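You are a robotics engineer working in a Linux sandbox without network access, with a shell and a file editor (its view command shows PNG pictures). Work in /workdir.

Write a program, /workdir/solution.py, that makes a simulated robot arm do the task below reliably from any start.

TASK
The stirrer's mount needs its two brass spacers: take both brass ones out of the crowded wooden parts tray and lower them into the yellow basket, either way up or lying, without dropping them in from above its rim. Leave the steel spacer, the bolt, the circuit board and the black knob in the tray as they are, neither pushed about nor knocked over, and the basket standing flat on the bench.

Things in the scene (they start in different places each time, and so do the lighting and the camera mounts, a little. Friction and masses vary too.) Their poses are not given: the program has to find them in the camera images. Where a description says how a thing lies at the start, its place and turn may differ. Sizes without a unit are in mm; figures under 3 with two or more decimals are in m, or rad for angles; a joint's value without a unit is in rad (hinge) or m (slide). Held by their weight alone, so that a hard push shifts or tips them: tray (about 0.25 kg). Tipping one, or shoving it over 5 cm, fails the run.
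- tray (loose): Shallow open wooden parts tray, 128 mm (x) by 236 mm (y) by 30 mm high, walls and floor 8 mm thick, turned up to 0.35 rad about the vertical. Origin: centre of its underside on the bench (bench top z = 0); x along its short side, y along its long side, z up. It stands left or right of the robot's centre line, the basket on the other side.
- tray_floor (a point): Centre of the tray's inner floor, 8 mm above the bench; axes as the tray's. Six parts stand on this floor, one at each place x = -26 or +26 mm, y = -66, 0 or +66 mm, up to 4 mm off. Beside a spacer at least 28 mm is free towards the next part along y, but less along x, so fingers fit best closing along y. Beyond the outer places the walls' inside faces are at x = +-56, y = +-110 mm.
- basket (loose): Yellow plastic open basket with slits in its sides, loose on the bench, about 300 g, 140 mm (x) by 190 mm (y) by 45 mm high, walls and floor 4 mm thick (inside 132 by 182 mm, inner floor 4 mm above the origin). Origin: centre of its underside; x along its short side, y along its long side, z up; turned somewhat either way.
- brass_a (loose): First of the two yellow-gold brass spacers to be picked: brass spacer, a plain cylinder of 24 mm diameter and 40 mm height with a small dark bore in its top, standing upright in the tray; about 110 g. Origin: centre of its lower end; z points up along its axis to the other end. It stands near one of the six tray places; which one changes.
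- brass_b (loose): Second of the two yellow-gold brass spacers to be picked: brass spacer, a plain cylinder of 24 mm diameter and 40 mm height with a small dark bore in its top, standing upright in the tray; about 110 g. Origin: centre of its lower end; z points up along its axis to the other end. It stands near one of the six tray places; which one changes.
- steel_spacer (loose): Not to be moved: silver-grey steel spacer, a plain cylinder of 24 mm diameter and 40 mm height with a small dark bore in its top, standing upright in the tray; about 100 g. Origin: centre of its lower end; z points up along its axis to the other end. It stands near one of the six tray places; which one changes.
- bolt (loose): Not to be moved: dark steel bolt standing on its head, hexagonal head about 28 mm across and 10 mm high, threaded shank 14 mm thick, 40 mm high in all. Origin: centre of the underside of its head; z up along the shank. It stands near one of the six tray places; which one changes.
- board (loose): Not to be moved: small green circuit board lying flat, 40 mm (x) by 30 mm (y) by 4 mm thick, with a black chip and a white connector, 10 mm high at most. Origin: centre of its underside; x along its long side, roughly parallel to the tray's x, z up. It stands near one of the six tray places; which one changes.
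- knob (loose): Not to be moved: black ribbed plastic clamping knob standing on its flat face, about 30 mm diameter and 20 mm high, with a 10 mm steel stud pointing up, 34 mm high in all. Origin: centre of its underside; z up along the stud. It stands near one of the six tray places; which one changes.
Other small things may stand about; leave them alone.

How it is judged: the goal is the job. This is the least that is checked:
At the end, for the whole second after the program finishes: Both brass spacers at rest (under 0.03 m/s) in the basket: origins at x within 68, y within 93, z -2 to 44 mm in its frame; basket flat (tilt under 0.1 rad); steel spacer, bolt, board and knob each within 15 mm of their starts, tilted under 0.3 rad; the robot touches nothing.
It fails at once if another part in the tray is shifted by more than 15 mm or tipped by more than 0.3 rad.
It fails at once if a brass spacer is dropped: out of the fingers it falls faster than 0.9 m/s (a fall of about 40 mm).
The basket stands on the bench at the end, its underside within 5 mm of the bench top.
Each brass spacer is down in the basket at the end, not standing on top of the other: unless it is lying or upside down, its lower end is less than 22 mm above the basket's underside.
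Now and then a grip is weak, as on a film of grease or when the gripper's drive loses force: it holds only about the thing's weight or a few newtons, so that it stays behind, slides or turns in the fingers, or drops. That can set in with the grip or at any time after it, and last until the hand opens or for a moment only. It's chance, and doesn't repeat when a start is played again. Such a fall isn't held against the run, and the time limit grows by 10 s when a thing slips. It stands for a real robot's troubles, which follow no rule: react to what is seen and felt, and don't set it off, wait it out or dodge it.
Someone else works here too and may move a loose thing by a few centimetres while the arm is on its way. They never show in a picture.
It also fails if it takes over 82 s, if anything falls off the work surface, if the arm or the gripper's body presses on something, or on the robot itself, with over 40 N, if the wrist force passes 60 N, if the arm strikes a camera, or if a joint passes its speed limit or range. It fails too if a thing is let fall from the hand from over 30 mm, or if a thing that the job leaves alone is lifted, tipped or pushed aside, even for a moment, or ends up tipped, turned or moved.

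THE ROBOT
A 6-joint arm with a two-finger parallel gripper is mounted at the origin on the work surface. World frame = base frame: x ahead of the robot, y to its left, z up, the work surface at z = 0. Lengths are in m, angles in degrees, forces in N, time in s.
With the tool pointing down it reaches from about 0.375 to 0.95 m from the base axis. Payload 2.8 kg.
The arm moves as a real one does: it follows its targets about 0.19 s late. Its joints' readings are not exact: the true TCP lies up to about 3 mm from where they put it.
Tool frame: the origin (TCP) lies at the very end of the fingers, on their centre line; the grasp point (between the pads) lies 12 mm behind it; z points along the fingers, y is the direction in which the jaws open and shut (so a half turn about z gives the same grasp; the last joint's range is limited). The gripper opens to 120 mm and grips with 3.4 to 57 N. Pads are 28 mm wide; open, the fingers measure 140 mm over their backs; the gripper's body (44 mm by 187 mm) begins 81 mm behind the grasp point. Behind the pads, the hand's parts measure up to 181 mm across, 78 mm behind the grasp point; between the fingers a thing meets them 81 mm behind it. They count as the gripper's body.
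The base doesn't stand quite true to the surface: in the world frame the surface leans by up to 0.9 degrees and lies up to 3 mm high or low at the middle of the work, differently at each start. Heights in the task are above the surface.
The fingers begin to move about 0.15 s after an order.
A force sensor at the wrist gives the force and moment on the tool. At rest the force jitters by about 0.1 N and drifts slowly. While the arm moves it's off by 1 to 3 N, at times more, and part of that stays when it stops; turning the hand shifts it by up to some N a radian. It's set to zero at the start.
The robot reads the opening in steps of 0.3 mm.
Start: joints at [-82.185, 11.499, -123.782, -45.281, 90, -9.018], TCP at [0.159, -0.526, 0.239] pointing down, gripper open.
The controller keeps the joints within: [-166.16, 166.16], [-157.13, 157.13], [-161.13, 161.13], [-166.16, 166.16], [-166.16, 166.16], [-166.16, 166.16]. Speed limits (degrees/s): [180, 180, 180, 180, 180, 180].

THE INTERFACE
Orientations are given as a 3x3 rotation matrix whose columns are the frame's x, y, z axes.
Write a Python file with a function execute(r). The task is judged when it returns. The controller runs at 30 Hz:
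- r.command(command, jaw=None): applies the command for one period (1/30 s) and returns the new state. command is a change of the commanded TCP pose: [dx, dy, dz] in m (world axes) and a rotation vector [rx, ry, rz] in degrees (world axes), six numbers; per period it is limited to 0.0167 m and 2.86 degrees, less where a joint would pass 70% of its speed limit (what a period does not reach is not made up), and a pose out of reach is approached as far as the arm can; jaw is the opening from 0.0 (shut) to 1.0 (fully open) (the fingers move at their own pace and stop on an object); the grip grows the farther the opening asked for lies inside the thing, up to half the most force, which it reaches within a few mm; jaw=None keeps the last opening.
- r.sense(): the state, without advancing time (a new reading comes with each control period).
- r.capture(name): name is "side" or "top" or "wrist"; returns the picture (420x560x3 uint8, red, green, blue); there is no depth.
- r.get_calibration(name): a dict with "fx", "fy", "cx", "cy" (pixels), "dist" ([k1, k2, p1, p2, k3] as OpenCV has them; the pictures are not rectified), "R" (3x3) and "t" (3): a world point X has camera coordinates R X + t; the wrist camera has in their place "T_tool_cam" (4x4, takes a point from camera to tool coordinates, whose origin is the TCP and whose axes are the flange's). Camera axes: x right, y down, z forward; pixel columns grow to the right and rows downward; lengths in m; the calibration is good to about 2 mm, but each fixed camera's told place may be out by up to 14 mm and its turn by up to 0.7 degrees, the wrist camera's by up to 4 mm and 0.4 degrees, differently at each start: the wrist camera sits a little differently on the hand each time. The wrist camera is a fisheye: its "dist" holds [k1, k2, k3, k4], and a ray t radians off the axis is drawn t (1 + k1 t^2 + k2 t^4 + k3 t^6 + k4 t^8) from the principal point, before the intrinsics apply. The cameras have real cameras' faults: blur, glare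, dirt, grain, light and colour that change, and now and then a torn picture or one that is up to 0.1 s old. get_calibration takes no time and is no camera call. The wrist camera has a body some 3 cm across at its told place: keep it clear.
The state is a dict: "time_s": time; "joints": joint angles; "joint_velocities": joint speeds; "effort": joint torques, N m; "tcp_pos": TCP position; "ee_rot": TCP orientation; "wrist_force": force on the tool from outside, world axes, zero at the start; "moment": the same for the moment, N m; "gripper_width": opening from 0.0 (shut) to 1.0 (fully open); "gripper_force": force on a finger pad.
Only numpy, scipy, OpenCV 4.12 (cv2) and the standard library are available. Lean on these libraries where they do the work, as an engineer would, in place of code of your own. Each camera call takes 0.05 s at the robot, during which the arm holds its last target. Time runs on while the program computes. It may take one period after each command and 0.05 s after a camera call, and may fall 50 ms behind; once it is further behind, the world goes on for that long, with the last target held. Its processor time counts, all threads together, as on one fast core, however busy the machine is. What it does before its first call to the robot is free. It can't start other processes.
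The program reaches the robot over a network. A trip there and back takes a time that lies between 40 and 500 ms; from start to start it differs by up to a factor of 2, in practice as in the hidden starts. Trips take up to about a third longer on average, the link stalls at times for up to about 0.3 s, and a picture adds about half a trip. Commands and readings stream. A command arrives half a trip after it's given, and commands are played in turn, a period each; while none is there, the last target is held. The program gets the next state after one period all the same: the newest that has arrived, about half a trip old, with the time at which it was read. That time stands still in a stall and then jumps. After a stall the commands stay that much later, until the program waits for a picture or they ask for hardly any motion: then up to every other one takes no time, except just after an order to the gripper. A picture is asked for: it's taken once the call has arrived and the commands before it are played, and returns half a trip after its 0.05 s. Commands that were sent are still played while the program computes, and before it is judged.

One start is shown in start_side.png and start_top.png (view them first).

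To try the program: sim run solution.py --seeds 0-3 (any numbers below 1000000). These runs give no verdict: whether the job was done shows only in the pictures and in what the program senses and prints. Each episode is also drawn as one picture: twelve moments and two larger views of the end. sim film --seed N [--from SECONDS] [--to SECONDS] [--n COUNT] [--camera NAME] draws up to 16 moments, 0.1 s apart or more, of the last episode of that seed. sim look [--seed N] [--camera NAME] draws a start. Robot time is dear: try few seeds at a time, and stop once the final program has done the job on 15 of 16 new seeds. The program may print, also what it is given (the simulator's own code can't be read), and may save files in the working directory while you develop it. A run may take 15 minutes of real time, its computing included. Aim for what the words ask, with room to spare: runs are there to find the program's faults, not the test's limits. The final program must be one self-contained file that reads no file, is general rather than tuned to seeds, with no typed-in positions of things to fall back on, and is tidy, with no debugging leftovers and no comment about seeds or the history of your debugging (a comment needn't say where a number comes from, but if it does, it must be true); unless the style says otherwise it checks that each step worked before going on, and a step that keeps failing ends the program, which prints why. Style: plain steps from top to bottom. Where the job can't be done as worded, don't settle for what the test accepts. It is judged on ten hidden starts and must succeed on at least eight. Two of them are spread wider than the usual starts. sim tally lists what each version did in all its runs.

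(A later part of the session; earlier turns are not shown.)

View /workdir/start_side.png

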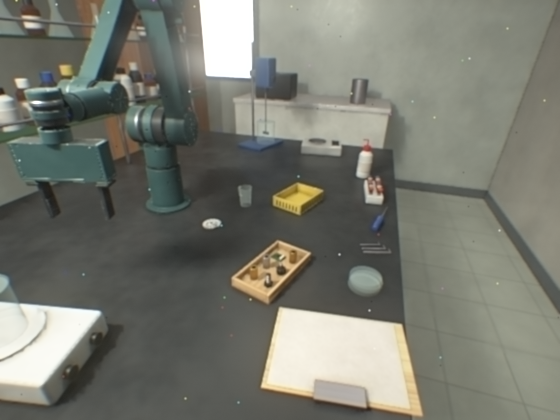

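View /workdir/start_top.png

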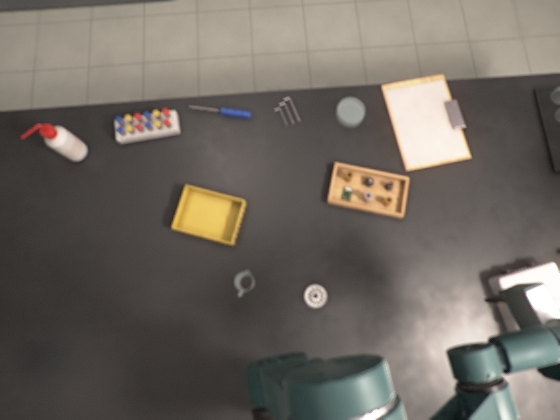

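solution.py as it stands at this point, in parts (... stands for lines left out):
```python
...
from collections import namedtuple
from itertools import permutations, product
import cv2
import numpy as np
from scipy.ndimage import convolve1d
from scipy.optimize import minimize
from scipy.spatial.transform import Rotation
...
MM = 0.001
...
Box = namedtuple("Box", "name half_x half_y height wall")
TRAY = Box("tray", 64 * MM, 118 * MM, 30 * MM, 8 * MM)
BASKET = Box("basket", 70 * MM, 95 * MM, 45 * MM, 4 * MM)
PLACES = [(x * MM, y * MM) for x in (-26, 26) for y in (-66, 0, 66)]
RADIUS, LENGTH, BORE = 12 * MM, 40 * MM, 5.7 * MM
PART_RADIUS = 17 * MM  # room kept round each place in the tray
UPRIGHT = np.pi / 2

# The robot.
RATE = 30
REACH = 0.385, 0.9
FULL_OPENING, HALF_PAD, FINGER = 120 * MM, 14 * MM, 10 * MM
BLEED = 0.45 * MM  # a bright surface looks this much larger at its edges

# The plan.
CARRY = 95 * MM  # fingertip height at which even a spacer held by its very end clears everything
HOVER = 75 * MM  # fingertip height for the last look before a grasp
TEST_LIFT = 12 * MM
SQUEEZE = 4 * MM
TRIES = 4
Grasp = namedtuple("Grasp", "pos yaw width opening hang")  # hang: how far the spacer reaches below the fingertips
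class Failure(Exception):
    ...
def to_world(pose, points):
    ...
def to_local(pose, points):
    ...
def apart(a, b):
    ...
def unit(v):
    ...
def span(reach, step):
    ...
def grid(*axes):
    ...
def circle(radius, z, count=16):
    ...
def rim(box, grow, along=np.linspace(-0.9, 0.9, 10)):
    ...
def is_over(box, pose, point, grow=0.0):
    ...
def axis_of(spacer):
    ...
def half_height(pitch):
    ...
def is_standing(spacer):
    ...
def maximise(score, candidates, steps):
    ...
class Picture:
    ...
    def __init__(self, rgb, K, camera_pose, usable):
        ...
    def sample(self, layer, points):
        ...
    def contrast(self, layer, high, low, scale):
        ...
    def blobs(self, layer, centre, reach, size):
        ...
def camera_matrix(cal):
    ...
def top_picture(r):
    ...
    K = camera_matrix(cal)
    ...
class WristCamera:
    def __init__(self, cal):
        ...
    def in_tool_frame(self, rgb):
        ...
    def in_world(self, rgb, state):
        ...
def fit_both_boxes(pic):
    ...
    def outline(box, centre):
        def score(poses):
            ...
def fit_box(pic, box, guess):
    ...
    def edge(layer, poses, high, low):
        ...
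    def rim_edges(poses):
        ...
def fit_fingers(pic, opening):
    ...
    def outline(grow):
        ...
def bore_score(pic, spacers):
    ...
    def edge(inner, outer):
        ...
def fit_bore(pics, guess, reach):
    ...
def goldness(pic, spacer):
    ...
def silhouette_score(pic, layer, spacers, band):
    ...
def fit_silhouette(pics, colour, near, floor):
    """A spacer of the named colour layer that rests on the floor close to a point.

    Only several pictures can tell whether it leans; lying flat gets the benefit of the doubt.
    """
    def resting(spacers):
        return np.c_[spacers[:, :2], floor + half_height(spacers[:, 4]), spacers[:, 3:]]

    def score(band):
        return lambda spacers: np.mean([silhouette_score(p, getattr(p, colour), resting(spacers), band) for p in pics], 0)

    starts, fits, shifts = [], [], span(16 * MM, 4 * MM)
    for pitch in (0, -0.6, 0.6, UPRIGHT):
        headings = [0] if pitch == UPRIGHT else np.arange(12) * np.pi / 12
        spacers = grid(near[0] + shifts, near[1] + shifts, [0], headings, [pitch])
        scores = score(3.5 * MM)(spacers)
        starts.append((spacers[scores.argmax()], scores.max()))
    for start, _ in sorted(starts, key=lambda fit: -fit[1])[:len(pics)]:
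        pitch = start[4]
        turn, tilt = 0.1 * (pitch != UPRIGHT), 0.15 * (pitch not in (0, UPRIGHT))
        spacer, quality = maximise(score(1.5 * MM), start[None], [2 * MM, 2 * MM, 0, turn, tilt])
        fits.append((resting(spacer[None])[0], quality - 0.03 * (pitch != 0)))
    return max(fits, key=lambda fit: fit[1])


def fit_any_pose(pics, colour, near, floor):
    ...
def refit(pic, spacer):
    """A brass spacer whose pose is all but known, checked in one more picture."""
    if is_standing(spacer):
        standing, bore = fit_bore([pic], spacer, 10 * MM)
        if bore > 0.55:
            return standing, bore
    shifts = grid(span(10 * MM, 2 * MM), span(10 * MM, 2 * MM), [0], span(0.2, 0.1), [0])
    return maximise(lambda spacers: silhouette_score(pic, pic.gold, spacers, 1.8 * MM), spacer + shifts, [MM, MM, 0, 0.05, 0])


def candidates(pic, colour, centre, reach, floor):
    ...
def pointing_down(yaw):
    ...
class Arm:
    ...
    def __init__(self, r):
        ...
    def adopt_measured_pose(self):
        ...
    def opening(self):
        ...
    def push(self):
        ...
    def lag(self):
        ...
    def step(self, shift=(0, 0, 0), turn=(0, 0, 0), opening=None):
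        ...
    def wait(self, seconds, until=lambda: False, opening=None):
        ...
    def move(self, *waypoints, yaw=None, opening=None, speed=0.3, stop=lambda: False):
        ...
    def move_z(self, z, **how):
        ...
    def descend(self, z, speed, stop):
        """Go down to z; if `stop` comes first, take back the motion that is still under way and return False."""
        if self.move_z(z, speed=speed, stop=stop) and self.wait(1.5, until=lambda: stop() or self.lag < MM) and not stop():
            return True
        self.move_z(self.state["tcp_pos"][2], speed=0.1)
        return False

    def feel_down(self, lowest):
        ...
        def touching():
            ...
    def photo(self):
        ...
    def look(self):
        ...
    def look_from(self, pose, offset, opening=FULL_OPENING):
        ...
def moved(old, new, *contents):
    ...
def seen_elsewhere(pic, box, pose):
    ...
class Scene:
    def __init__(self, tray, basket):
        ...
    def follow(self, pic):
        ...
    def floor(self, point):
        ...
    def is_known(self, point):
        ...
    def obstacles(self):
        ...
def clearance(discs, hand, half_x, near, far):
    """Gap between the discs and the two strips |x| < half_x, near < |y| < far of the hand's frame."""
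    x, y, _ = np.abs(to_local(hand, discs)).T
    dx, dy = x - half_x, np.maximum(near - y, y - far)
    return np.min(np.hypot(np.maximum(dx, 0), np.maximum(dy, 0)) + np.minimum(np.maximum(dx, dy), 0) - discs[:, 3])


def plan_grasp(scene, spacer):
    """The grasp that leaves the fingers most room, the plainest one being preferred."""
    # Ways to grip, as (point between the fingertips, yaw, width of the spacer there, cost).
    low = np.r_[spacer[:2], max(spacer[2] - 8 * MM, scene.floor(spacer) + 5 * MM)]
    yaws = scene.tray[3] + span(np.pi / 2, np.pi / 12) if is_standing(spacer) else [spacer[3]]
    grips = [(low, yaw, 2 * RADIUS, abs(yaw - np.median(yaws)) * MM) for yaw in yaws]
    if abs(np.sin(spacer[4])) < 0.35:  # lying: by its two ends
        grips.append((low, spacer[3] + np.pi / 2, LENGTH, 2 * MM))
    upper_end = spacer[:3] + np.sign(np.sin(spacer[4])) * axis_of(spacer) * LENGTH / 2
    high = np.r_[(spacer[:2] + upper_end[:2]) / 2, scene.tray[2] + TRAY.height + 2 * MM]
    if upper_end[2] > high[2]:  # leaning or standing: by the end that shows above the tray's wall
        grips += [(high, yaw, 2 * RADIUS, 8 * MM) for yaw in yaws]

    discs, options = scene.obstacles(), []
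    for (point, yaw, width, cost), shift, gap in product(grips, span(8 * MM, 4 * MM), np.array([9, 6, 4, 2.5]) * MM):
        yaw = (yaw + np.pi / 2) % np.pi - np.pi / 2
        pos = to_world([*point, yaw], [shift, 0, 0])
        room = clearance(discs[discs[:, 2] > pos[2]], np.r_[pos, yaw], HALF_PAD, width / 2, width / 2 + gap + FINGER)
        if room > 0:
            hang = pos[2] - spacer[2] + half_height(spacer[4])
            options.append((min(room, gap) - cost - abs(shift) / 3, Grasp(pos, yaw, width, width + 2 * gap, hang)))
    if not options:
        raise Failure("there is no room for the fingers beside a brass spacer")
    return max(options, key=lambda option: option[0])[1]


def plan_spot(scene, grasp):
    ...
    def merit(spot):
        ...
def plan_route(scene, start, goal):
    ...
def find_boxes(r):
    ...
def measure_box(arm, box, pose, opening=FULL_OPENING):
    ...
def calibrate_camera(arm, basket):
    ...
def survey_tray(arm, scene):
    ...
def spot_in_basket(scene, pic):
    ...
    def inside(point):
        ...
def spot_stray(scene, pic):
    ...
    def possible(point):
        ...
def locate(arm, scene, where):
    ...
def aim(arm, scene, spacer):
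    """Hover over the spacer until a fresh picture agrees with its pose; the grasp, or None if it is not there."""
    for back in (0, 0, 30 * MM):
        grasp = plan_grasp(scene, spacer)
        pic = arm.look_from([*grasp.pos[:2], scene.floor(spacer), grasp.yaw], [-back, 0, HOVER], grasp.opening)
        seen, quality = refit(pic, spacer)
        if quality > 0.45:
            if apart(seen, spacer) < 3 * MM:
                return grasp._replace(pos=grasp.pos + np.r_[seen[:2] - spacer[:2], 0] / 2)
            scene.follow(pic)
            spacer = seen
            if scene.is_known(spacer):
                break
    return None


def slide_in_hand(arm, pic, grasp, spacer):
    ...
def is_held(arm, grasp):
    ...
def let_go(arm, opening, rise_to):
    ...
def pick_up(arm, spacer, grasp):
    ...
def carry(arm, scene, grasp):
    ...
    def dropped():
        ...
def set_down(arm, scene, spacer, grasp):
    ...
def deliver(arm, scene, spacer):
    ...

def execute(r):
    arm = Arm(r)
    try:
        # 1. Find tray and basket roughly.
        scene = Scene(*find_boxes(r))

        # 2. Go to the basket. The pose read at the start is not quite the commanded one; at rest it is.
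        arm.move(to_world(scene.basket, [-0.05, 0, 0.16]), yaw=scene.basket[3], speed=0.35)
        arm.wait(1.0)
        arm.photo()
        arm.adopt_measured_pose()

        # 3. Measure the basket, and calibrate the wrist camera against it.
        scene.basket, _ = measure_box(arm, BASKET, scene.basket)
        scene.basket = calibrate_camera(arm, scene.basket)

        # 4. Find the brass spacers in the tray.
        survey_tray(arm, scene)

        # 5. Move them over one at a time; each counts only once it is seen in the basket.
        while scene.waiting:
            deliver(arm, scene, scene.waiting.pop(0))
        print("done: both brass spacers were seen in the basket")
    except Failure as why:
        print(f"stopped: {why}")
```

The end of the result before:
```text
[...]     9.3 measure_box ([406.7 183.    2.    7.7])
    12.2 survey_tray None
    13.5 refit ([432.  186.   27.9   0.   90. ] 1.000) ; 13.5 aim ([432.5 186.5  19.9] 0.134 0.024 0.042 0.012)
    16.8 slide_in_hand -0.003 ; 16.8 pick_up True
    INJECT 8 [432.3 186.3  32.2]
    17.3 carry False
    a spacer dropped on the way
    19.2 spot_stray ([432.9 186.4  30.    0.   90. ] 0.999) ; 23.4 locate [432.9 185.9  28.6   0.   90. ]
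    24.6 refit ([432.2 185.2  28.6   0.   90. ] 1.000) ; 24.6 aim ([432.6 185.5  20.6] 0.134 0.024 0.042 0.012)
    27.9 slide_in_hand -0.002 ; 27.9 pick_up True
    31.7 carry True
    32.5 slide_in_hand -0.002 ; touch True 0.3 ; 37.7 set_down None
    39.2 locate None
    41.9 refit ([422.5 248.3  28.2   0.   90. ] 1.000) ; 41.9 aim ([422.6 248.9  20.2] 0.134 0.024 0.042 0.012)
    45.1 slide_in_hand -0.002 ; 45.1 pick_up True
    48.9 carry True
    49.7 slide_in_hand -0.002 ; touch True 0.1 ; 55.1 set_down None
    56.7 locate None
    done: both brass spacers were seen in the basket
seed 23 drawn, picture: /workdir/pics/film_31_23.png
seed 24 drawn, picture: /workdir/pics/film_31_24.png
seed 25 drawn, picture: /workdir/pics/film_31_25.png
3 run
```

```bash
cd /workdir; python3 - <<'E'
s=open('solution.py').read()
def rep(a,b):
    global s
    assert s.count(a)==1,a
    s=s.replace(a,b)
rep("REACH = 0.385, 0.9","REACH = 0.375, 0.9")
rep('''        if self.move_z(z, speed=speed, stop=stop) and self.wait(1.5, until=lambda: stop() or self.lag < MM) and not stop():
            return True
''','''        if self.move_z(z, speed=speed, stop=stop):
            self.wait(1.2, until=lambda: stop() or self.lag < MM)
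            if not stop() and self.lag < 3 * MM:
                return True
''')
rep("        if room > 0:\n","        if room > 0 and REACH[0] < apart(pos, [0, 0]) < REACH[1]:\n")
rep("there is no room for the fingers beside a brass spacer","a brass spacer is out of reach or has no room for the fingers beside it")
rep("- discs[:, 3])","- discs[:, 3], initial=1)")
rep("        if quality > 0.45:\n            if apart(seen","        if quality > 0.55:\n            if apart(seen")
rep('''    """A spacer of the named colour layer that rests on the floor close to a point.

    Only several pictures can tell whether it leans; lying flat gets the benefit of the doubt.
    """''','''    """A spacer of the named colour layer that lies, leans or stands on the floor close to a point.

    A slight lean hardly shows, so lying flat gets the benefit of the doubt.
    """''')
rep("The pose read at the start is not quite the commanded one; at rest it is.","The pose read at the start is not quite the commanded one, so read it again there.")
open('solution.py','w').write(s)
E
python3 -m pyflakes solution.py 2>/dev/null; awk 'length>125{print FILENAME": "FNR": "length}' solution.py; wc -l solution.py; sed -n '/^# -* what is known/,$p' solution.py
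```

```text
solution.py: 340: 126
solution.py: 489: 126
solution.py: 518: 126
solution.py: 634: 135
816 solution.py
# ---------------------------------------------------------------- what is known of the scene

def moved(old, new, *contents):
    """The pose of a box that has slid from `old` to `new`, and its lists of things after going along."""
    new = np.r_[new[:2], old[2], new[3]]
    return new, *([np.r_[to_world(new, to_local(old, thing)), thing[3:]] for thing in things] for things in contents)


def seen_elsewhere(pic, box, pose):
    """The box's pose if the picture clearly shows it in a new place, else the old pose."""
    fit, quality = fit_box(pic, box, pose) if apart(pose, pic.eye) < 0.2 else (pose, 0)
    return fit if quality > 0.42 and apart(fit, pose) > 4 * MM else pose


class Scene:
    def __init__(self, tray, basket):
        self.tray, self.basket = tray, basket
        self.parts = []  # the parts to be left alone
        self.waiting = []  # brass spacers that have not been touched yet
        self.delivered = []  # brass spacers in the basket

    def follow(self, pic):
        """Note if the picture shows that tray or basket has been moved, along with what is in it."""
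        self.tray, self.parts, self.waiting = moved(self.tray, seen_elsewhere(pic, TRAY, self.tray), self.parts, self.waiting)
        self.basket, self.delivered = moved(self.basket, seen_elsewhere(pic, BASKET, self.basket), self.delivered)

    def floor(self, point):
        """Height of whatever a spacer at this point rests on."""
        for box, pose in ((TRAY, self.tray), (BASKET, self.basket)):
            if is_over(box, pose, point):
                return pose[2] + box.wall
        return np.average([self.tray[2], self.basket[2]], weights=[apart(point, self.basket), apart(point, self.tray)])

    def is_known(self, point):
        return any(apart(point, thing) < 15 * MM for thing in self.parts + self.waiting)

    def obstacles(self):
        """Everything the fingers must keep clear of, as rows of discs (x, y, z of the top, radius)."""
        top = np.array([0, 0, LENGTH / 2])
        discs = [[*part[:3] + top, PART_RADIUS] for part in self.parts]
        discs += [[*spacer[:3] + top, RADIUS] for spacer in self.waiting]
        discs += [[*spacer[:3] + top + t * axis_of(spacer), RADIUS + 2 * MM]
                  for spacer in self.delivered for t in span(LENGTH / 3, LENGTH / 3)]
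        for box, pose in ((TRAY, self.tray), (BASKET, self.basket)):
            discs += [[*p, box.wall / 2] for p in to_world(pose, rim(box, -box.wall / 2, np.linspace(-0.95, 0.95, 50)))]
        return np.array(discs)


def clearance(discs, hand, half_x, near, far):
    """Gap between the discs and the two strips |x| < half_x, near < |y| < far of the hand's frame."""
    x, y, _ = np.abs(to_local(hand, discs)).T
    dx, dy = x - half_x, np.maximum(near - y, y - far)
    return np.min(np.hypot(np.maximum(dx, 0), np.maximum(dy, 0)) + np.minimum(np.maximum(dx, dy), 0) - discs[:, 3], initial=1)


def plan_grasp(scene, spacer):
    """The grasp that leaves the fingers most room, the plainest one being preferred."""
    # Ways to grip, as (point between the fingertips, yaw, width of the spacer there, cost).
    low = np.r_[spacer[:2], max(spacer[2] - 8 * MM, scene.floor(spacer) + 5 * MM)]
    yaws = scene.tray[3] + span(np.pi / 2, np.pi / 12) if is_standing(spacer) else [spacer[3]]
    grips = [(low, yaw, 2 * RADIUS, abs(yaw - np.median(yaws)) * MM) for yaw in yaws]
    if abs(np.sin(spacer[4])) < 0.35:  # lying: by its two ends
        grips.append((low, spacer[3] + np.pi / 2, LENGTH, 2 * MM))
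    upper_end = spacer[:3] + np.sign(np.sin(spacer[4])) * axis_of(spacer) * LENGTH / 2
    high = np.r_[(spacer[:2] + upper_end[:2]) / 2, scene.tray[2] + TRAY.height + 2 * MM]
    if upper_end[2] > high[2]:  # leaning or standing: by the end that shows above the tray's wall
        grips += [(high, yaw, 2 * RADIUS, 8 * MM) for yaw in yaws]

    discs, options = scene.obstacles(), []
    for (point, yaw, width, cost), shift, gap in product(grips, span(8 * MM, 4 * MM), np.array([9, 6, 4, 2.5]) * MM):
        yaw = (yaw + np.pi / 2) % np.pi - np.pi / 2
        pos = to_world([*point, yaw], [shift, 0, 0])
        room = clearance(discs[discs[:, 2] > pos[2]], np.r_[pos, yaw], HALF_PAD, width / 2, width / 2 + gap + FINGER)
        if room > 0 and REACH[0] < apart(pos, [0, 0]) < REACH[1]:
            hang = pos[2] - spacer[2] + half_height(spacer[4])
            options.append((min(room, gap) - cost - abs(shift) / 3, Grasp(pos, yaw, width, width + 2 * gap, hang)))
    if not options:
        raise Failure("a brass spacer is out of reach or has no room for the fingers beside it")
    return max(options, key=lambda option: option[0])[1]


def plan_spot(scene, grasp):
    """Where in the basket, in its frame, spacer and fingers have most room; the far end is filled first."""
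    discs = scene.obstacles()

    def merit(spot):
        hand = np.r_[to_world(scene.basket, spot), scene.basket[3]]
        return clearance(discs, hand, 22 * MM, -RADIUS, grasp.width / 2 + 7 * MM + FINGER) + 0.01 * apart(hand, scene.tray)

    return max(grid(span(36 * MM, 12 * MM), np.array([-52, -43, -34, 34, 43, 52]) * MM, [0]), key=merit)


def plan_route(scene, start, goal):
    """Waypoints that go round by the tray's long side, if the straight way leads over other parts."""
    here, there = to_local(scene.tray, start), to_local(scene.tray, goal)
    x = np.copysign(TRAY.half_x + RADIUS, here[0])
    side, corner = to_world(scene.tray, [[x, here[1], here[2]], [x, np.copysign(TRAY.half_y, there[1]), here[2]]])
    for route in ([goal], [side, goal]):
        line = np.vstack([np.linspace(a, b, 60) for a, b in zip([start] + route, route)])
        if all(apart(line, thing).min() > 36 * MM for thing in scene.parts + scene.waiting):
            return route
    return [side, corner, goal]


# ---------------------------------------------------------------- the steps

def find_boxes(r):
    for _ in range(TRIES):
        poses, quality = fit_both_boxes(top_picture(r))
        if quality > 0.35:
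            return poses
    raise Failure("the top camera does not show both tray and basket")


def measure_box(arm, box, pose, opening=FULL_OPENING):
    """Pose of a box, and the picture of it, taken with the camera inside its outline."""
    for attempt in range(TRIES):
        pic = arm.look_from(pose, [-0.05, 0, 0.16 + 0.03 * attempt], opening)
        fit, quality = fit_box(pic, box, pose)
        if quality > 0.3:
            if is_over(box, fit, pic.eye) and apart(fit, pose) < 50 * MM:
                return fit, pic
            pose = fit
    raise Failure(f"the wrist camera does not find the {box.name}")


def calibrate_camera(arm, basket):
    """Correct the wrist camera's told place by where the fingertips appear against the basket."""
    for attempt in range(TRIES):
        arm.move(to_world(basket, [0.008 * attempt, 0, 0.085]), yaw=basket[3], opening=(90 - 8 * attempt) * MM)
        shift, quality = fit_fingers(arm.camera.in_tool_frame(arm.photo()), arm.opening)
        if quality > 0.35 and np.abs(shift).max() < 7 * MM:
            arm.camera.mount[:3, 3] -= shift
            return basket - np.r_[arm.rot @ shift, 0]
    raise Failure("the wrist camera does not show the fingertips")


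def survey_tray(arm, scene):
    """Tell the two brass spacers from the other parts, looking from more sides until they stand out."""
    scene.tray, pic = measure_box(arm, TRAY, scene.tray)
    pics, towards_basket = [pic], np.sign(to_local(scene.tray, scene.basket)[1])
    for x, y in [(-45, -45), (-45, 45), (-90, 0), (-15, 0)]:
        pics.append(arm.look_from(scene.tray, [x * MM, towards_basket * y * MM, 0.12]))
        if len(pics) < 3:
            continue
        ranked = []
        for place in to_world(scene.tray, [[*xy, TRAY.wall + LENGTH / 2] for xy in PLACES]):
            spacer, quality = fit_bore(pics, place, 7 * MM)
            ranked.append((np.mean([goldness(pic, spacer) for pic in pics]) + 0.5 * (quality - 1), quality, spacer, place))
        ranked.sort(key=lambda entry: -entry[0])
        brassiness, quality, spacers, places = zip(*ranked)
        if min(quality[:2]) > 0.6 and brassiness[1] - brassiness[2] > 0.08:
            scene.waiting = sorted(spacers[:2], key=lambda spacer: apart(spacer, scene.basket))
            scene.parts = list(places[2:])
            return
    raise Failure("two brass spacers cannot be told from the other parts")


def spot_in_basket(scene, pic):
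    """The spacers that the picture shows in the basket."""
    def inside(point):
        return is_over(BASKET, scene.basket, point, -BASKET.wall - 7 * MM)

    floor, found = scene.floor(scene.basket), []
    for point in [p for p in candidates(pic, "orange", scene.basket, 0.13, floor) if inside(p)][:5]:
        if len(found) < 2 - len(scene.waiting) and all(apart(point, other) > 20 * MM for other in found):
            spacer, quality = fit_any_pose([pic], "orange", point, floor)
            seen_before = any(apart(spacer, other) < 8 * MM for other in scene.delivered)
            if quality > (0.25 if seen_before else 0.55) and inside(spacer) and all(apart(spacer, other) > 20 * MM for other in found):
                found.append(spacer)
    return found


def spot_stray(scene, pic):
    """The best match in the picture for a brass spacer outside the basket that is not accounted for."""
    def possible(point):
        ray = (pic.eye - point[:3]) / (pic.eye[2] - point[2])
        heights = scene.basket[2] + np.linspace(0, BASKET.height, 4)
        seen_in_basket = any(is_over(BASKET, scene.basket, point[:3] + (z - point[2]) * ray, 3 * MM) for z in heights)
        in_wall = is_over(TRAY, scene.tray, point, 5 * MM) and not is_over(TRAY, scene.tray, point, -TRAY.wall - 6 * MM)
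        return not (scene.is_known(point) or seen_in_basket or in_wall)

    points = [p for p in candidates(pic, "gold", pic.eye, 0.3, scene.floor(pic.eye)) if possible(p)][:10]
    fits = [fit_any_pose([pic], "gold", p, scene.floor(p)) for p in points]
    return max((fit for fit in fits if possible(fit[0])), key=lambda fit: fit[1] - apart(fit[0], pic.eye), default=(None, 0))


def locate(arm, scene, where):
    """Look for the spacer round `where`. None if it is in the basket; else its pose, measured from three sides."""
    views = [(-0.05, 0, 0.16), (-0.05, 0, 0.28), (0.08, 0, 0.24), (-0.18, 0, 0.24), (-0.05, 0.16, 0.2), (-0.05, -0.16, 0.2)]
    for tried, view in enumerate(views + views[:1]):
        pic = arm.look_from(where, view)
        scene.follow(pic)
        inside = spot_in_basket(scene, pic)
        if len(inside) > len(scene.delivered):
            scene.delivered = inside
            return None
        needed = 0.62 - 0.03 * tried
        spacer, quality = spot_stray(scene, pic)
        if quality > needed:
            pics = [arm.look_from([*spacer[:3], 0], [x, y, 0.1]) for x, y in ((-0.08, -0.07), (-0.08, 0.07), (-0.01, 0))]
            spacer, quality = fit_any_pose(pics, "gold", spacer, scene.floor(spacer))
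            if quality > needed and not scene.is_known(spacer):
                return spacer
    raise Failure("a brass spacer is lost and cannot be found")


def aim(arm, scene, spacer):
    """Hover over the spacer until a fresh picture agrees with its pose; the grasp, or None if it is not there."""
    for back in (0, 0, 30 * MM):
        grasp = plan_grasp(scene, spacer)
        pic = arm.look_from([*grasp.pos[:2], scene.floor(spacer), grasp.yaw], [-back, 0, HOVER], grasp.opening)
        seen, quality = refit(pic, spacer)
        if quality > 0.55:
            if apart(seen, spacer) < 3 * MM:
                return grasp._replace(pos=grasp.pos + np.r_[seen[:2] - spacer[:2], 0] / 2)
            scene.follow(pic)
            spacer = seen
            if scene.is_known(spacer):
                break
    return None


def slide_in_hand(arm, pic, grasp, spacer):
    """How far a standing spacer has slid down between the fingers, or None if its bore is not in sight."""
    offset = to_local([*grasp.pos, grasp.yaw], spacer)
    tip, ahead = arm.state["tcp_pos"], arm.rot[:, 0]
    held = np.r_[tip + offset[0] * ahead + [0, 0, offset[2]], np.arctan2(ahead[1], ahead[0]), UPRIGHT]
    shifts = grid([0], span(1.5 * MM, 0.5 * MM), np.arange(-26, 4) * MM)
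    spacers = np.c_[to_world(held, shifts), np.tile(held[3:], (len(shifts), 1))]
    scores = bore_score(pic, spacers)
    return -shifts[scores.argmax(), 2] if scores.max() > 0.6 else None


def is_held(arm, grasp):
    return abs(arm.opening - grasp.width) < 2.5 * MM


def let_go(arm, opening, rise_to):
    if not arm.wait(2, until=lambda: arm.opening > opening - 2 * MM, opening=opening):
        raise Failure("the gripper does not open")
    arm.move_z(rise_to, speed=0.15)


def pick_up(arm, spacer, grasp):
    """Grasp the spacer and lift it a little; True if it comes along firmly, else it is left where it was."""
    hover = arm.pos[2]
    arm.move(np.r_[grasp.pos[:2], hover], speed=0.1)
    if not arm.descend(grasp.pos[2], 0.05, stop=lambda: arm.push > 6):
        print("the fingers met something on the way down")
        arm.move_z(hover, speed=0.1)
        return False
    arm.wait(1.3, until=lambda: arm.state["gripper_force"] > 20, opening=grasp.width - SQUEEZE)
    if is_held(arm, grasp):
        arm.move_z(grasp.pos[2] + TEST_LIFT, speed=0.04)
        pic = arm.look()
        slide = max(slide_in_hand(arm, pic, grasp, spacer) or 0, 0) if is_standing(spacer) else 0
        if is_held(arm, grasp):
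            if slide < 4 * MM and arm.state["gripper_force"] > 12:
                return True
            arm.feel_down(grasp.pos[2] + min(slide, TEST_LIFT))
    print("the grip does not hold")
    let_go(arm, grasp.opening, hover)
    return False


def carry(arm, scene, grasp):
    """Lift the spacer and bring it over the basket; False if it drops on the way."""
    def dropped():
        return not is_held(arm, grasp)

    height = max(scene.tray[2], scene.basket[2]) + CARRY
    goal = np.r_[to_world(scene.basket, plan_spot(scene, grasp))[:2], height]
    route = plan_route(scene, np.r_[arm.pos[:2], height], goal)
    return arm.move_z(height, speed=0.12, stop=dropped) and arm.move(*route, yaw=scene.basket[3], speed=0.18, stop=dropped)


def set_down(arm, scene, spacer, grasp):
    """Check where the basket is now, lower the spacer onto its floor and let go, unless it drops first."""
    for _ in range(TRIES):
        pic = arm.look()
        if not is_held(arm, grasp):
            return
        basket, quality = fit_box(pic, BASKET, scene.basket)
        if quality > 0.2 and apart(basket, scene.basket) < 8 * MM:
            break
        if quality > 0.2:
            scene.basket, scene.delivered = moved(scene.basket, basket, scene.delivered)
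        arm.move(np.r_[to_world(scene.basket, plan_spot(scene, grasp))[:2], arm.pos[2]], yaw=scene.basket[3], speed=0.1)
    else:
        raise Failure("the basket cannot be made out below the hand")

    slide = slide_in_hand(arm, pic, grasp, spacer) if is_standing(spacer) else 4 * MM
    if slide is None:  # its bore is not in sight, so it may have slid any distance
        slide = LENGTH - grasp.hang
    landing, top = scene.floor(arm.pos) + grasp.hang, arm.pos[2]
    arm.descend(landing + max(slide, 0) + 5 * MM, 0.035, stop=lambda: arm.push > 5 or not is_held(arm, grasp))
    if not is_held(arm, grasp):
        print("a spacer dropped while it was being lowered")
    elif not arm.feel_down(landing - 5 * MM):
        print("no touch was felt at the height of the basket's floor")
    let_go(arm, grasp.width + 14 * MM, top)


def deliver(arm, scene, spacer):
    """Bring one spacer into the basket; after a slip, find it again and start over."""
    for _ in range(TRIES):
        grasp = aim(arm, scene, spacer)
        if grasp is None:
            print("a spacer is not where it was")
            where = [*spacer[:2], scene.tray[2], 0]
        elif not pick_up(arm, spacer, grasp):
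            continue
        elif not carry(arm, scene, grasp):
            print("a spacer dropped on the way")
            where = [*arm.state["tcp_pos"][:2], scene.tray[2], 0]
            arm.move_z(scene.tray[2] + CARRY, speed=0.15)
        else:
            set_down(arm, scene, spacer, grasp)
            where = scene.basket
        spacer = locate(arm, scene, where)
        if spacer is None:
            return
    raise Failure(f"a brass spacer is not in the basket after {TRIES} tries")


def execute(r):
    arm = Arm(r)
    try:
        # 1. Find tray and basket roughly.
        scene = Scene(*find_boxes(r))

        # 2. Go to the basket. The pose read at the start is not quite the commanded one, so read it again there.
        arm.move(to_world(scene.basket, [-0.05, 0, 0.16]), yaw=scene.basket[3], speed=0.35)
        arm.wait(1.0)
        arm.photo()
        arm.adopt_measured_pose()

        # 3. Measure the basket, and calibrate the wrist camera against it.
        scene.basket, _ = measure_box(arm, BASKET, scene.basket)
        scene.basket = calibrate_camera(arm, scene.basket)

        # 4. Find the brass spacers in the tray.
        survey_tray(arm, scene)

        # 5. Move them over one at a time; each counts only once it is seen in the basket.
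        while scene.waiting:
            deliver(arm, scene, scene.waiting.pop(0))
        print("done: both brass spacers were seen in the basket")
    except Failure as why:
        print(f"stopped: {why}")
```

```bash
cd /workdir; python3 - <<'E'
s=open('solution.py').read()
def rep(a,b):
    global s
    assert s.count(a)==1,a
    s=s.replace(a,b)
rep("def measure_box(arm, box, pose, opening=FULL_OPENING):","def measure_box(arm, box, pose):")
rep("0.16 + 0.03 * attempt], opening)","0.16 + 0.03 * attempt])")
rep("if quality > 0.35 and np.abs(shift)","if quality > 0.25 and np.abs(shift)")
rep('''        self.tray, self.parts, self.waiting = moved(self.tray, seen_elsewhere(pic, TRAY, self.tray), self.parts, self.waiting)
        self.basket, self.delivered = moved(self.basket, seen_elsewhere(pic, BASKET, self.basket), self.delivered)
''','''        tray, basket = seen_elsewhere(pic, TRAY, self.tray), seen_elsewhere(pic, BASKET, self.basket)
        self.tray, self.parts, self.waiting = moved(self.tray, tray, self.parts, self.waiting)
        self.basket, self.delivered = moved(self.basket, basket, self.delivered)
''')
rep('''    return np.min(np.hypot(np.maximum(dx, 0), np.maximum(dy, 0)) + np.minimum(np.maximum(dx, dy), 0) - discs[:, 3], initial=1)
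''','''    distance = np.hypot(np.maximum(dx, 0), np.maximum(dy, 0)) + np.minimum(np.maximum(dx, dy), 0)
    return np.min(distance - discs[:, 3], initial=1)
''')
i=s.index('    def inside(point):'); j=s.index('def spot_stray')
s=s[:i]+'''    floor, found = scene.floor(scene.basket), []

    def free(point):
        inside = is_over(BASKET, scene.basket, point, -BASKET.wall - 7 * MM)
        return inside and all(apart(point, other) > 20 * MM for other in found)

    for point in [p for p in candidates(pic, "orange", scene.basket, 0.13, floor) if free(p)][:5]:
        if free(point) and len(found) < 2 - len(scene.waiting):
            spacer, quality = fit_any_pose([pic], "orange", point, floor)
            seen_before = any(apart(spacer, other) < 8 * MM for other in scene.delivered)
            if free(spacer) and quality > (0.25 if seen_before else 0.55):
                found.append(spacer)
    return found


'''+s[j:]
rep('''    return maximise(lambda spacers: silhouette_score(pic, pic.gold, spacers, 1.8 * MM), spacer + shifts, [MM, MM, 0, 0.05, 0])
''','''    return maximise(lambda spacers: silhouette_score(pic, pic.gold, spacers, 1.8 * MM),
                    spacer + shifts, [MM, MM, 0, 0.05, 0])
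''')
open('solution.py','w').write(s)
E
md5sum solution.py; sim run solution.py --seeds 200-207
```

```text
385a2c3d958752ee62eaad88ad33257a  solution.py
seed 200: ran (43.53 s, 2.02 s of it while the program computed)
  peaks (forces smoothed over 0.04 s; joint_speed as a share of its limit): {'wrist_N': 12.87, 'joint_speed': 0.21}
  printed:
    done: both brass spacers were seen in the basket
seed 201: ran (45.38 s, 2.22 s of it while the program computed)
  peaks (forces smoothed over 0.04 s; joint_speed as a share of its limit): {'wrist_N': 8.73, 'joint_speed': 0.22}
  printed:
    done: both brass spacers were seen in the basket
seed 202: ran (43.28 s, 2.22 s of it while the program computed)
  peaks (forces smoothed over 0.04 s; joint_speed as a share of its limit): {'wrist_N': 11.97, 'joint_speed': 0.22}
  printed:
    done: both brass spacers were seen in the basket
seed 203: ran (43.36 s, 2.2 s of it while the program computed)
  peaks (forces smoothed over 0.04 s; joint_speed as a share of its limit): {'wrist_N': 11.53, 'joint_speed': 0.29}; upsets: ['basket was moved 23 mm at 2.6 s']
  printed:
    done: both brass spacers were seen in the basket
seed 204: ran (45.08 s, 1.68 s of it while the program computed)
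  peaks (forces smoothed over 0.04 s; joint_speed as a share of its limit): {'wrist_N': 10.05, 'joint_speed': 0.22}
  printed:
    done: both brass spacers were seen in the basket
seed 205: ran (44.97 s, 1.55 s of it while the program computed)
  peaks (forces smoothed over 0.04 s; joint_speed as a share of its limit): {'wrist_N': 20.16, 'joint_speed': 0.3}; upsets: ['basket was moved 21 mm at 2.1 s']
  printed:
    done: both brass spacers were seen in the basket
seed 206: ran (52.54 s, 2.11 s of it while the program computed)
  peaks (forces smoothed over 0.04 s; joint_speed as a share of its limit): {'wrist_N': 11.99, 'joint_speed': 0.31}; upsets: ['basket was moved 22 mm at 3.0 s']
  printed:
    the grip does not hold
    done: both brass spacers were seen in the basket
seed 207: ran (45.2 s, 1.77 s of it while the program computed)
  peaks (forces smoothed over 0.04 s; joint_speed as a share of its limit): {'wrist_N': 9.77, 'joint_speed': 0.22}; upsets: ['basket was moved 16 mm at 2.1 s']
  printed:
    done: both brass spacers were seen in the basket
seed 200 drawn, picture: /workdir/pics/film_39_200.png
seed 201 drawn, picture: /workdir/pics/film_39_201.png
seed 202 drawn, picture: /workdir/pics/film_39_202.png
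seed 203 drawn, picture: /workdir/pics/film_39_203.png
seed 204 drawn, picture: /workdir/pics/film_39_204.png
seed 205 drawn, picture: /workdir/pics/film_39_205.png
seed 206 drawn, picture: /workdir/pics/film_39_206.png
seed 207 drawn, picture: /workdir/pics/film_39_207.png
8 run
```

```bash
cd /workdir; sim run solution.py --seeds 208-215; python3 - <<'E'
import cv2,glob,numpy as np
for k,rng in enumerate((range(200,208),range(208,216))):
    im=[cv2.imread(glob.glob(f'pics/film_*_{s}.png')[0])[675:] for s in rng]
    im=[np.hstack([i[0:300,100:520],cv2.resize(i[110:310,730:1070],(510,300),interpolation=cv2.INTER_CUBIC)]) for i in im]
    cv2.imwrite(f'm{k}.png',np.vstack([np.hstack(im[i:i+2]) for i in range(0,8,2)]))
E
```

View /workdir/m0.png

View /workdir/m1.png

```text
seed 208: ran (45.86 s, 1.46 s of it while the program computed)
  peaks (forces smoothed over 0.04 s; joint_speed as a share of its limit): {'wrist_N': 12.39, 'joint_speed': 0.25}
  printed:
    done: both brass spacers were seen in the basket
seed 209: ran (44.76 s, 1.6 s of it while the program computed)
  peaks (forces smoothed over 0.04 s; joint_speed as a share of its limit): {'wrist_N': 8.54, 'joint_speed': 0.29}
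  printed:
    done: both brass spacers were seen in the basket
seed 210: ran (45.88 s, 1.37 s of it while the program computed)
  peaks (forces smoothed over 0.04 s; joint_speed as a share of its limit): {'wrist_N': 8.67, 'joint_speed': 0.26}; upsets: ['basket was moved 23 mm at 3.2 s']
  printed:
    done: both brass spacers were seen in the basket
seed 211: ran (44.38 s, 1.42 s of it while the program computed)
  peaks (forces smoothed over 0.04 s; joint_speed as a share of its limit): {'wrist_N': 9.94, 'joint_speed': 0.22}; upsets: ['basket was moved 22 mm at 2.5 s']
  printed:
    done: both brass spacers were seen in the basket
seed 212: ran (48.97 s, 1.71 s of it while the program computed)
  peaks (forces smoothed over 0.04 s; joint_speed as a share of its limit): {'wrist_N': 9.87, 'joint_speed': 0.29}
  printed:
    done: both brass spacers were seen in the basket
seed 213: ran (48.28 s, 1.38 s of it while the program computed)
  peaks (forces smoothed over 0.04 s; joint_speed as a share of its limit): {'wrist_N': 13.08, 'joint_speed': 0.42}
  printed:
    the grip does not hold
    done: both brass spacers were seen in the basket
seed 214: ran (58.91 s, 1.7 s of it while the program computed)
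  peaks (forces smoothed over 0.04 s; joint_speed as a share of its limit): {'wrist_N': 8.79, 'joint_speed': 0.22}; upsets: ['basket was moved 24 mm at 2.3 s']
  printed:
    the grip does not hold
    done: both brass spacers were seen in the basket
seed 215: ran (46.38 s, 1.48 s of it while the program computed)
  peaks (forces smoothed over 0.04 s; joint_speed as a share of its limit): {'wrist_N': 10.24, 'joint_speed': 0.21}; upsets: ['basket was moved 25 mm at 2.2 s']
  printed:
    done: both brass spacers were seen in the basket
seed 208 drawn, picture: /workdir/pics/film_47_208.png
seed 209 drawn, picture: /workdir/pics/film_47_209.png
seed 210 drawn, picture: /workdir/pics/film_47_210.png
seed 211 drawn, picture: /workdir/pics/film_47_211.png
seed 212 drawn, picture: /workdir/pics/film_47_212.png
seed 213 drawn, picture: /workdir/pics/film_47_213.png
seed 214 drawn, picture: /workdir/pics/film_47_214.png
seed 215 drawn, picture: /workdir/pics/film_47_215.png
8 run
```

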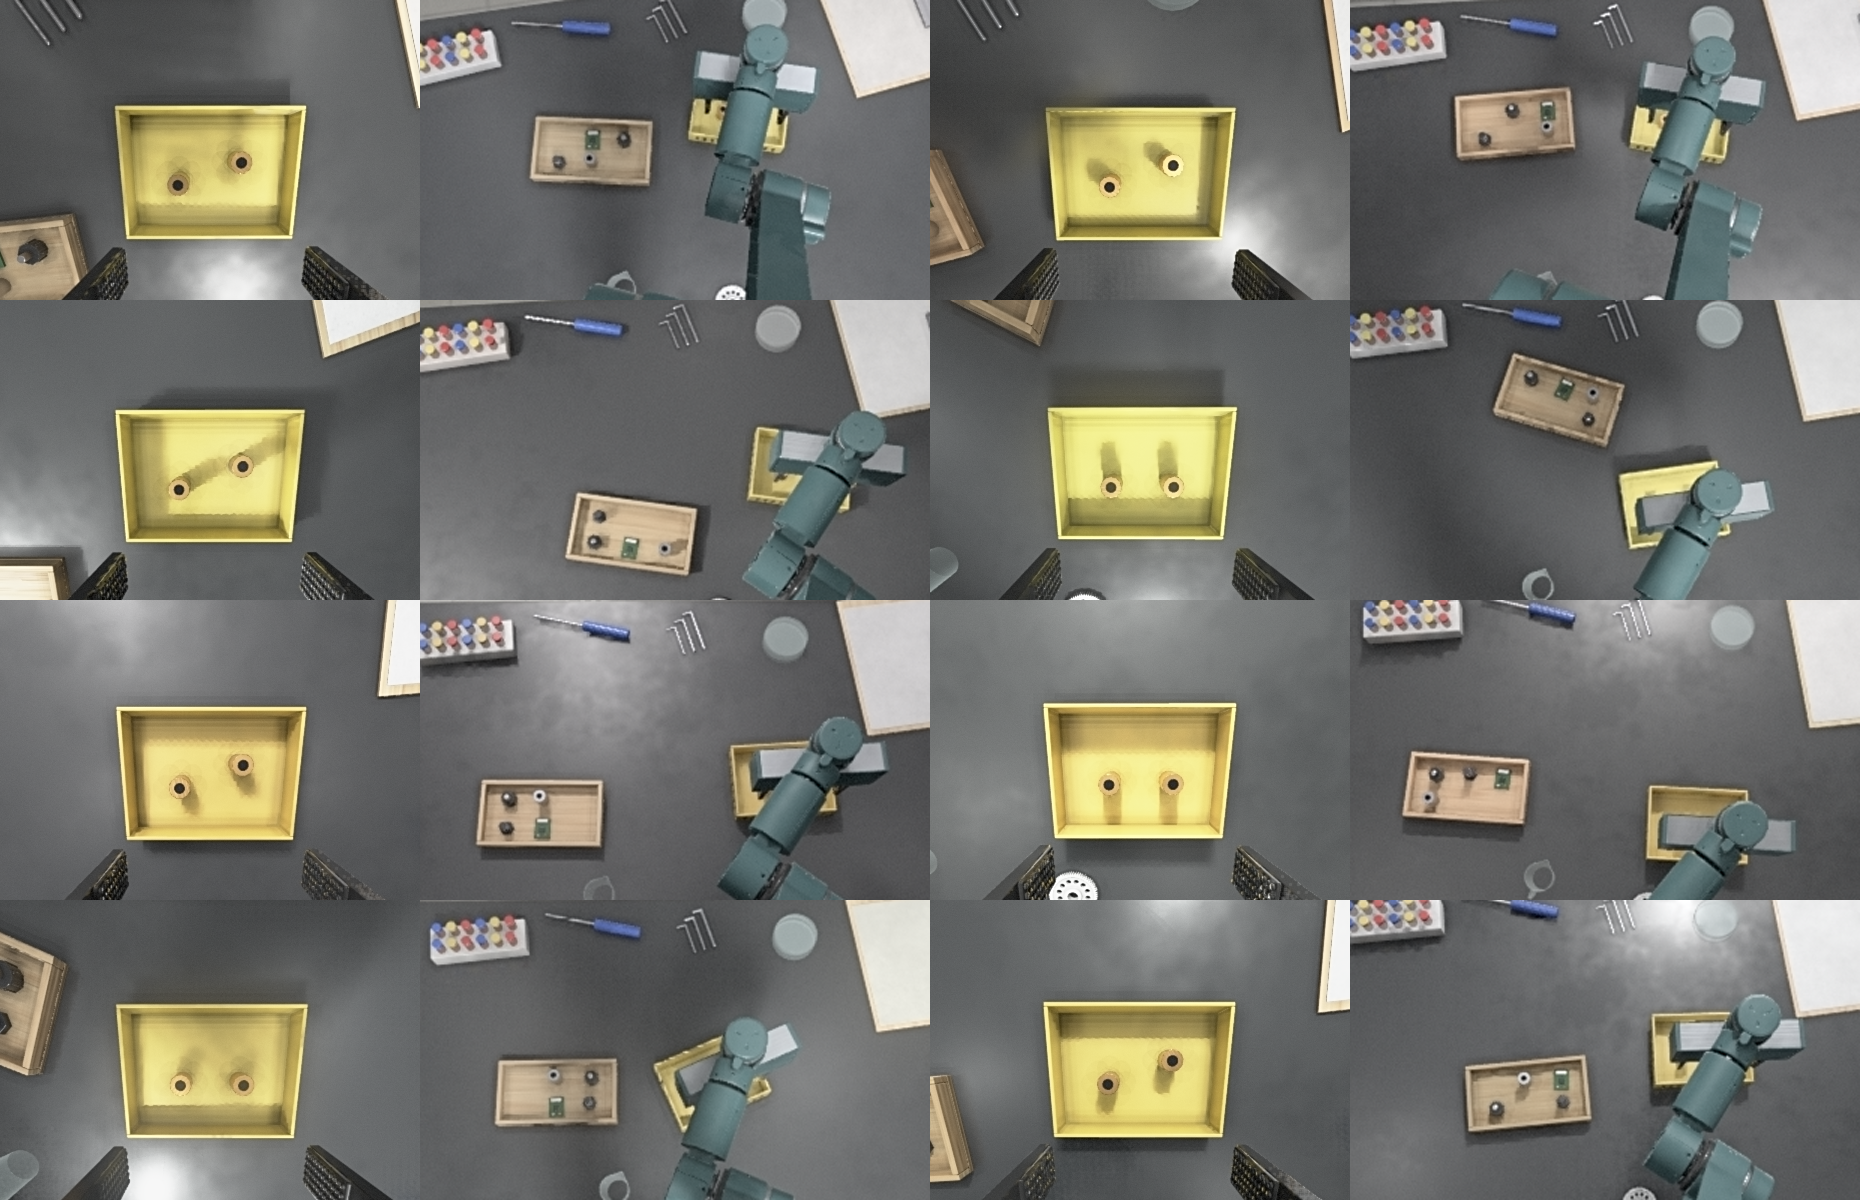

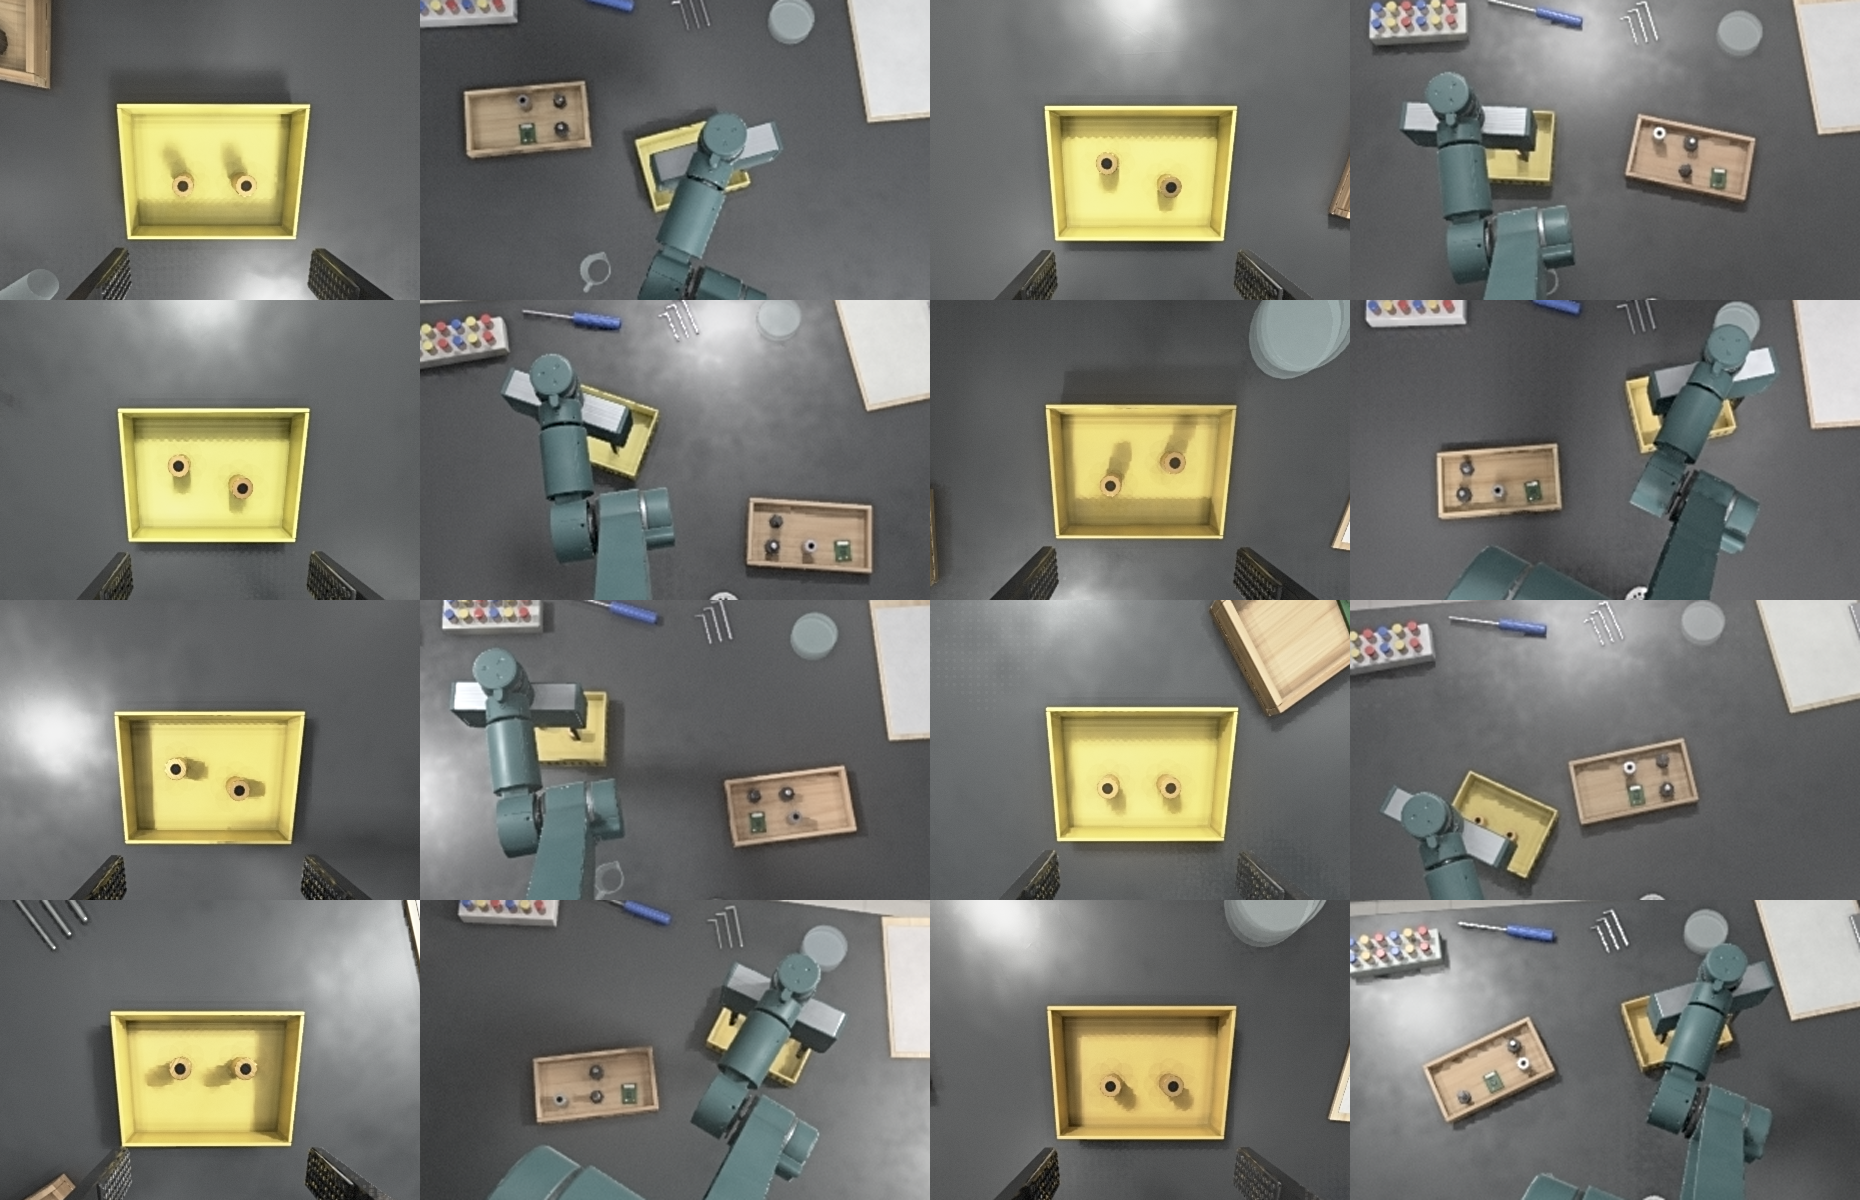

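```bash
cd /workdir; sim film --seed 214 --from 14 --to 58 --n 16 --camera wrist | tee f.txt; cp $(awk '{print $2}' f.txt) m.png; sim tally; md5sum solution.py; grep -nE "open\(|seed|DBG|pickle" solution.py
```

View /workdir/m.png

```text
picture: /workdir/pics/part_2_214.png
version 1, probe.py: 1 runs, on seeds 0; peak wrist force 1 N, highest fall 0 mm, largest shift of a thing to be left alone 0 mm
version 2, collect.py: 4 runs, on seeds 0-3; peak wrist force 2 N, highest fall 0 mm, largest shift of a thing to be left alone 0 mm
version 3, exp1.py: 4 runs, on seeds 4-7; peak wrist force 26 N, highest fall 0 mm, largest shift of a thing to be left alone 10 mm
version 4, exp2.py: 5 runs, on seeds 8-12; peak wrist force 61 N, highest fall 25 mm, largest shift of a thing to be left alone 4 mm
version 5, wrap.py: 6 runs, on seeds 13-18; peak wrist force 17 N, highest fall 0 mm, largest shift of a thing to be left alone 0 mm
version 6, inj.py: 6 runs, on seeds 19-23; peak wrist force 12 N, highest fall 62 mm, largest shift of a thing to be left alone 0 mm
version 7, inj2.py: 1 runs, on seeds 0; peak wrist force 9 N, highest fall 33 mm, largest shift of a thing to be left alone 0 mm
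version 8, inj.py: 4 runs, on seeds 19,23-25; peak wrist force 17 N, highest fall 50 mm, largest shift of a thing to be left alone 0 mm
version 9, solution.py as it stands: 16 runs, on seeds 200-215; peak wrist force 20 N, highest fall 0 mm, largest shift of a thing to be left alone 0 mm
385a2c3d958752ee62eaad88ad33257a  solution.py
```

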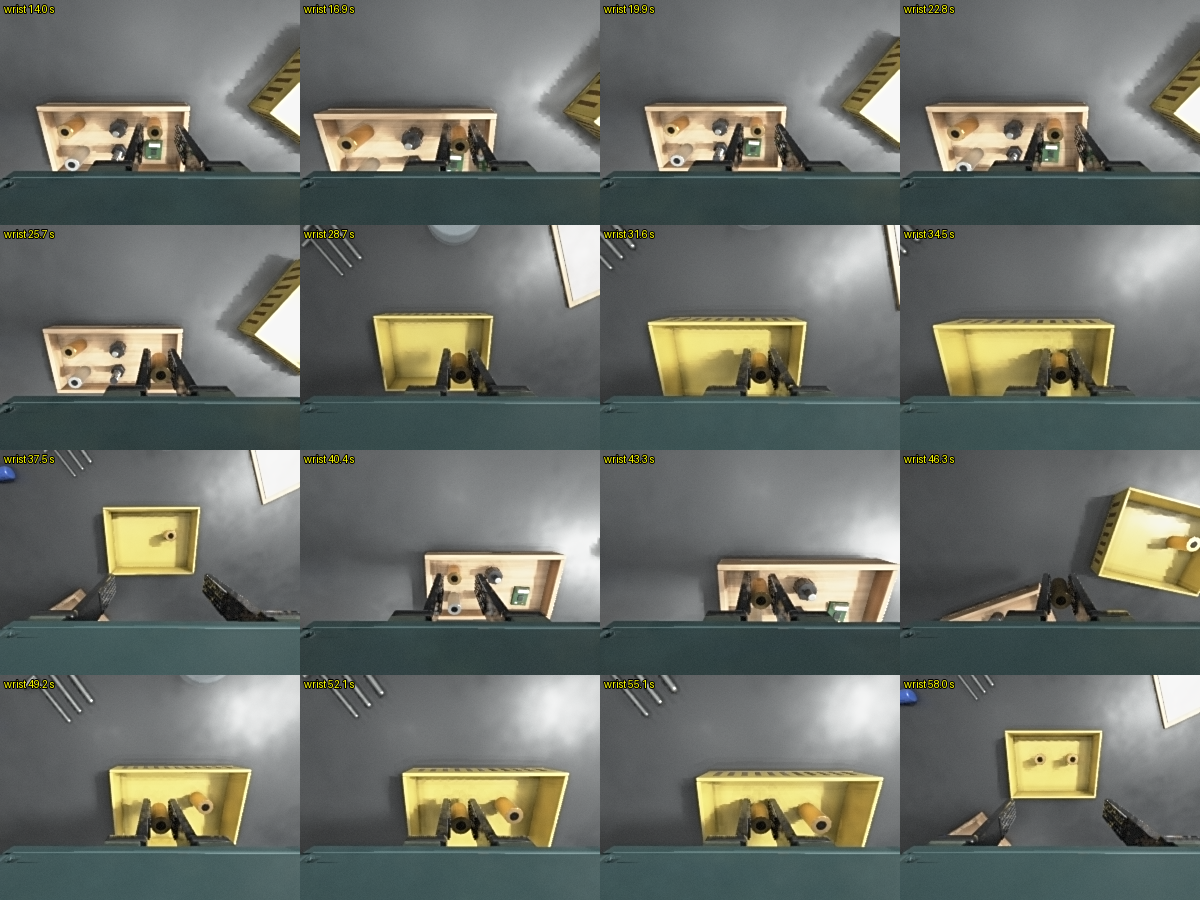

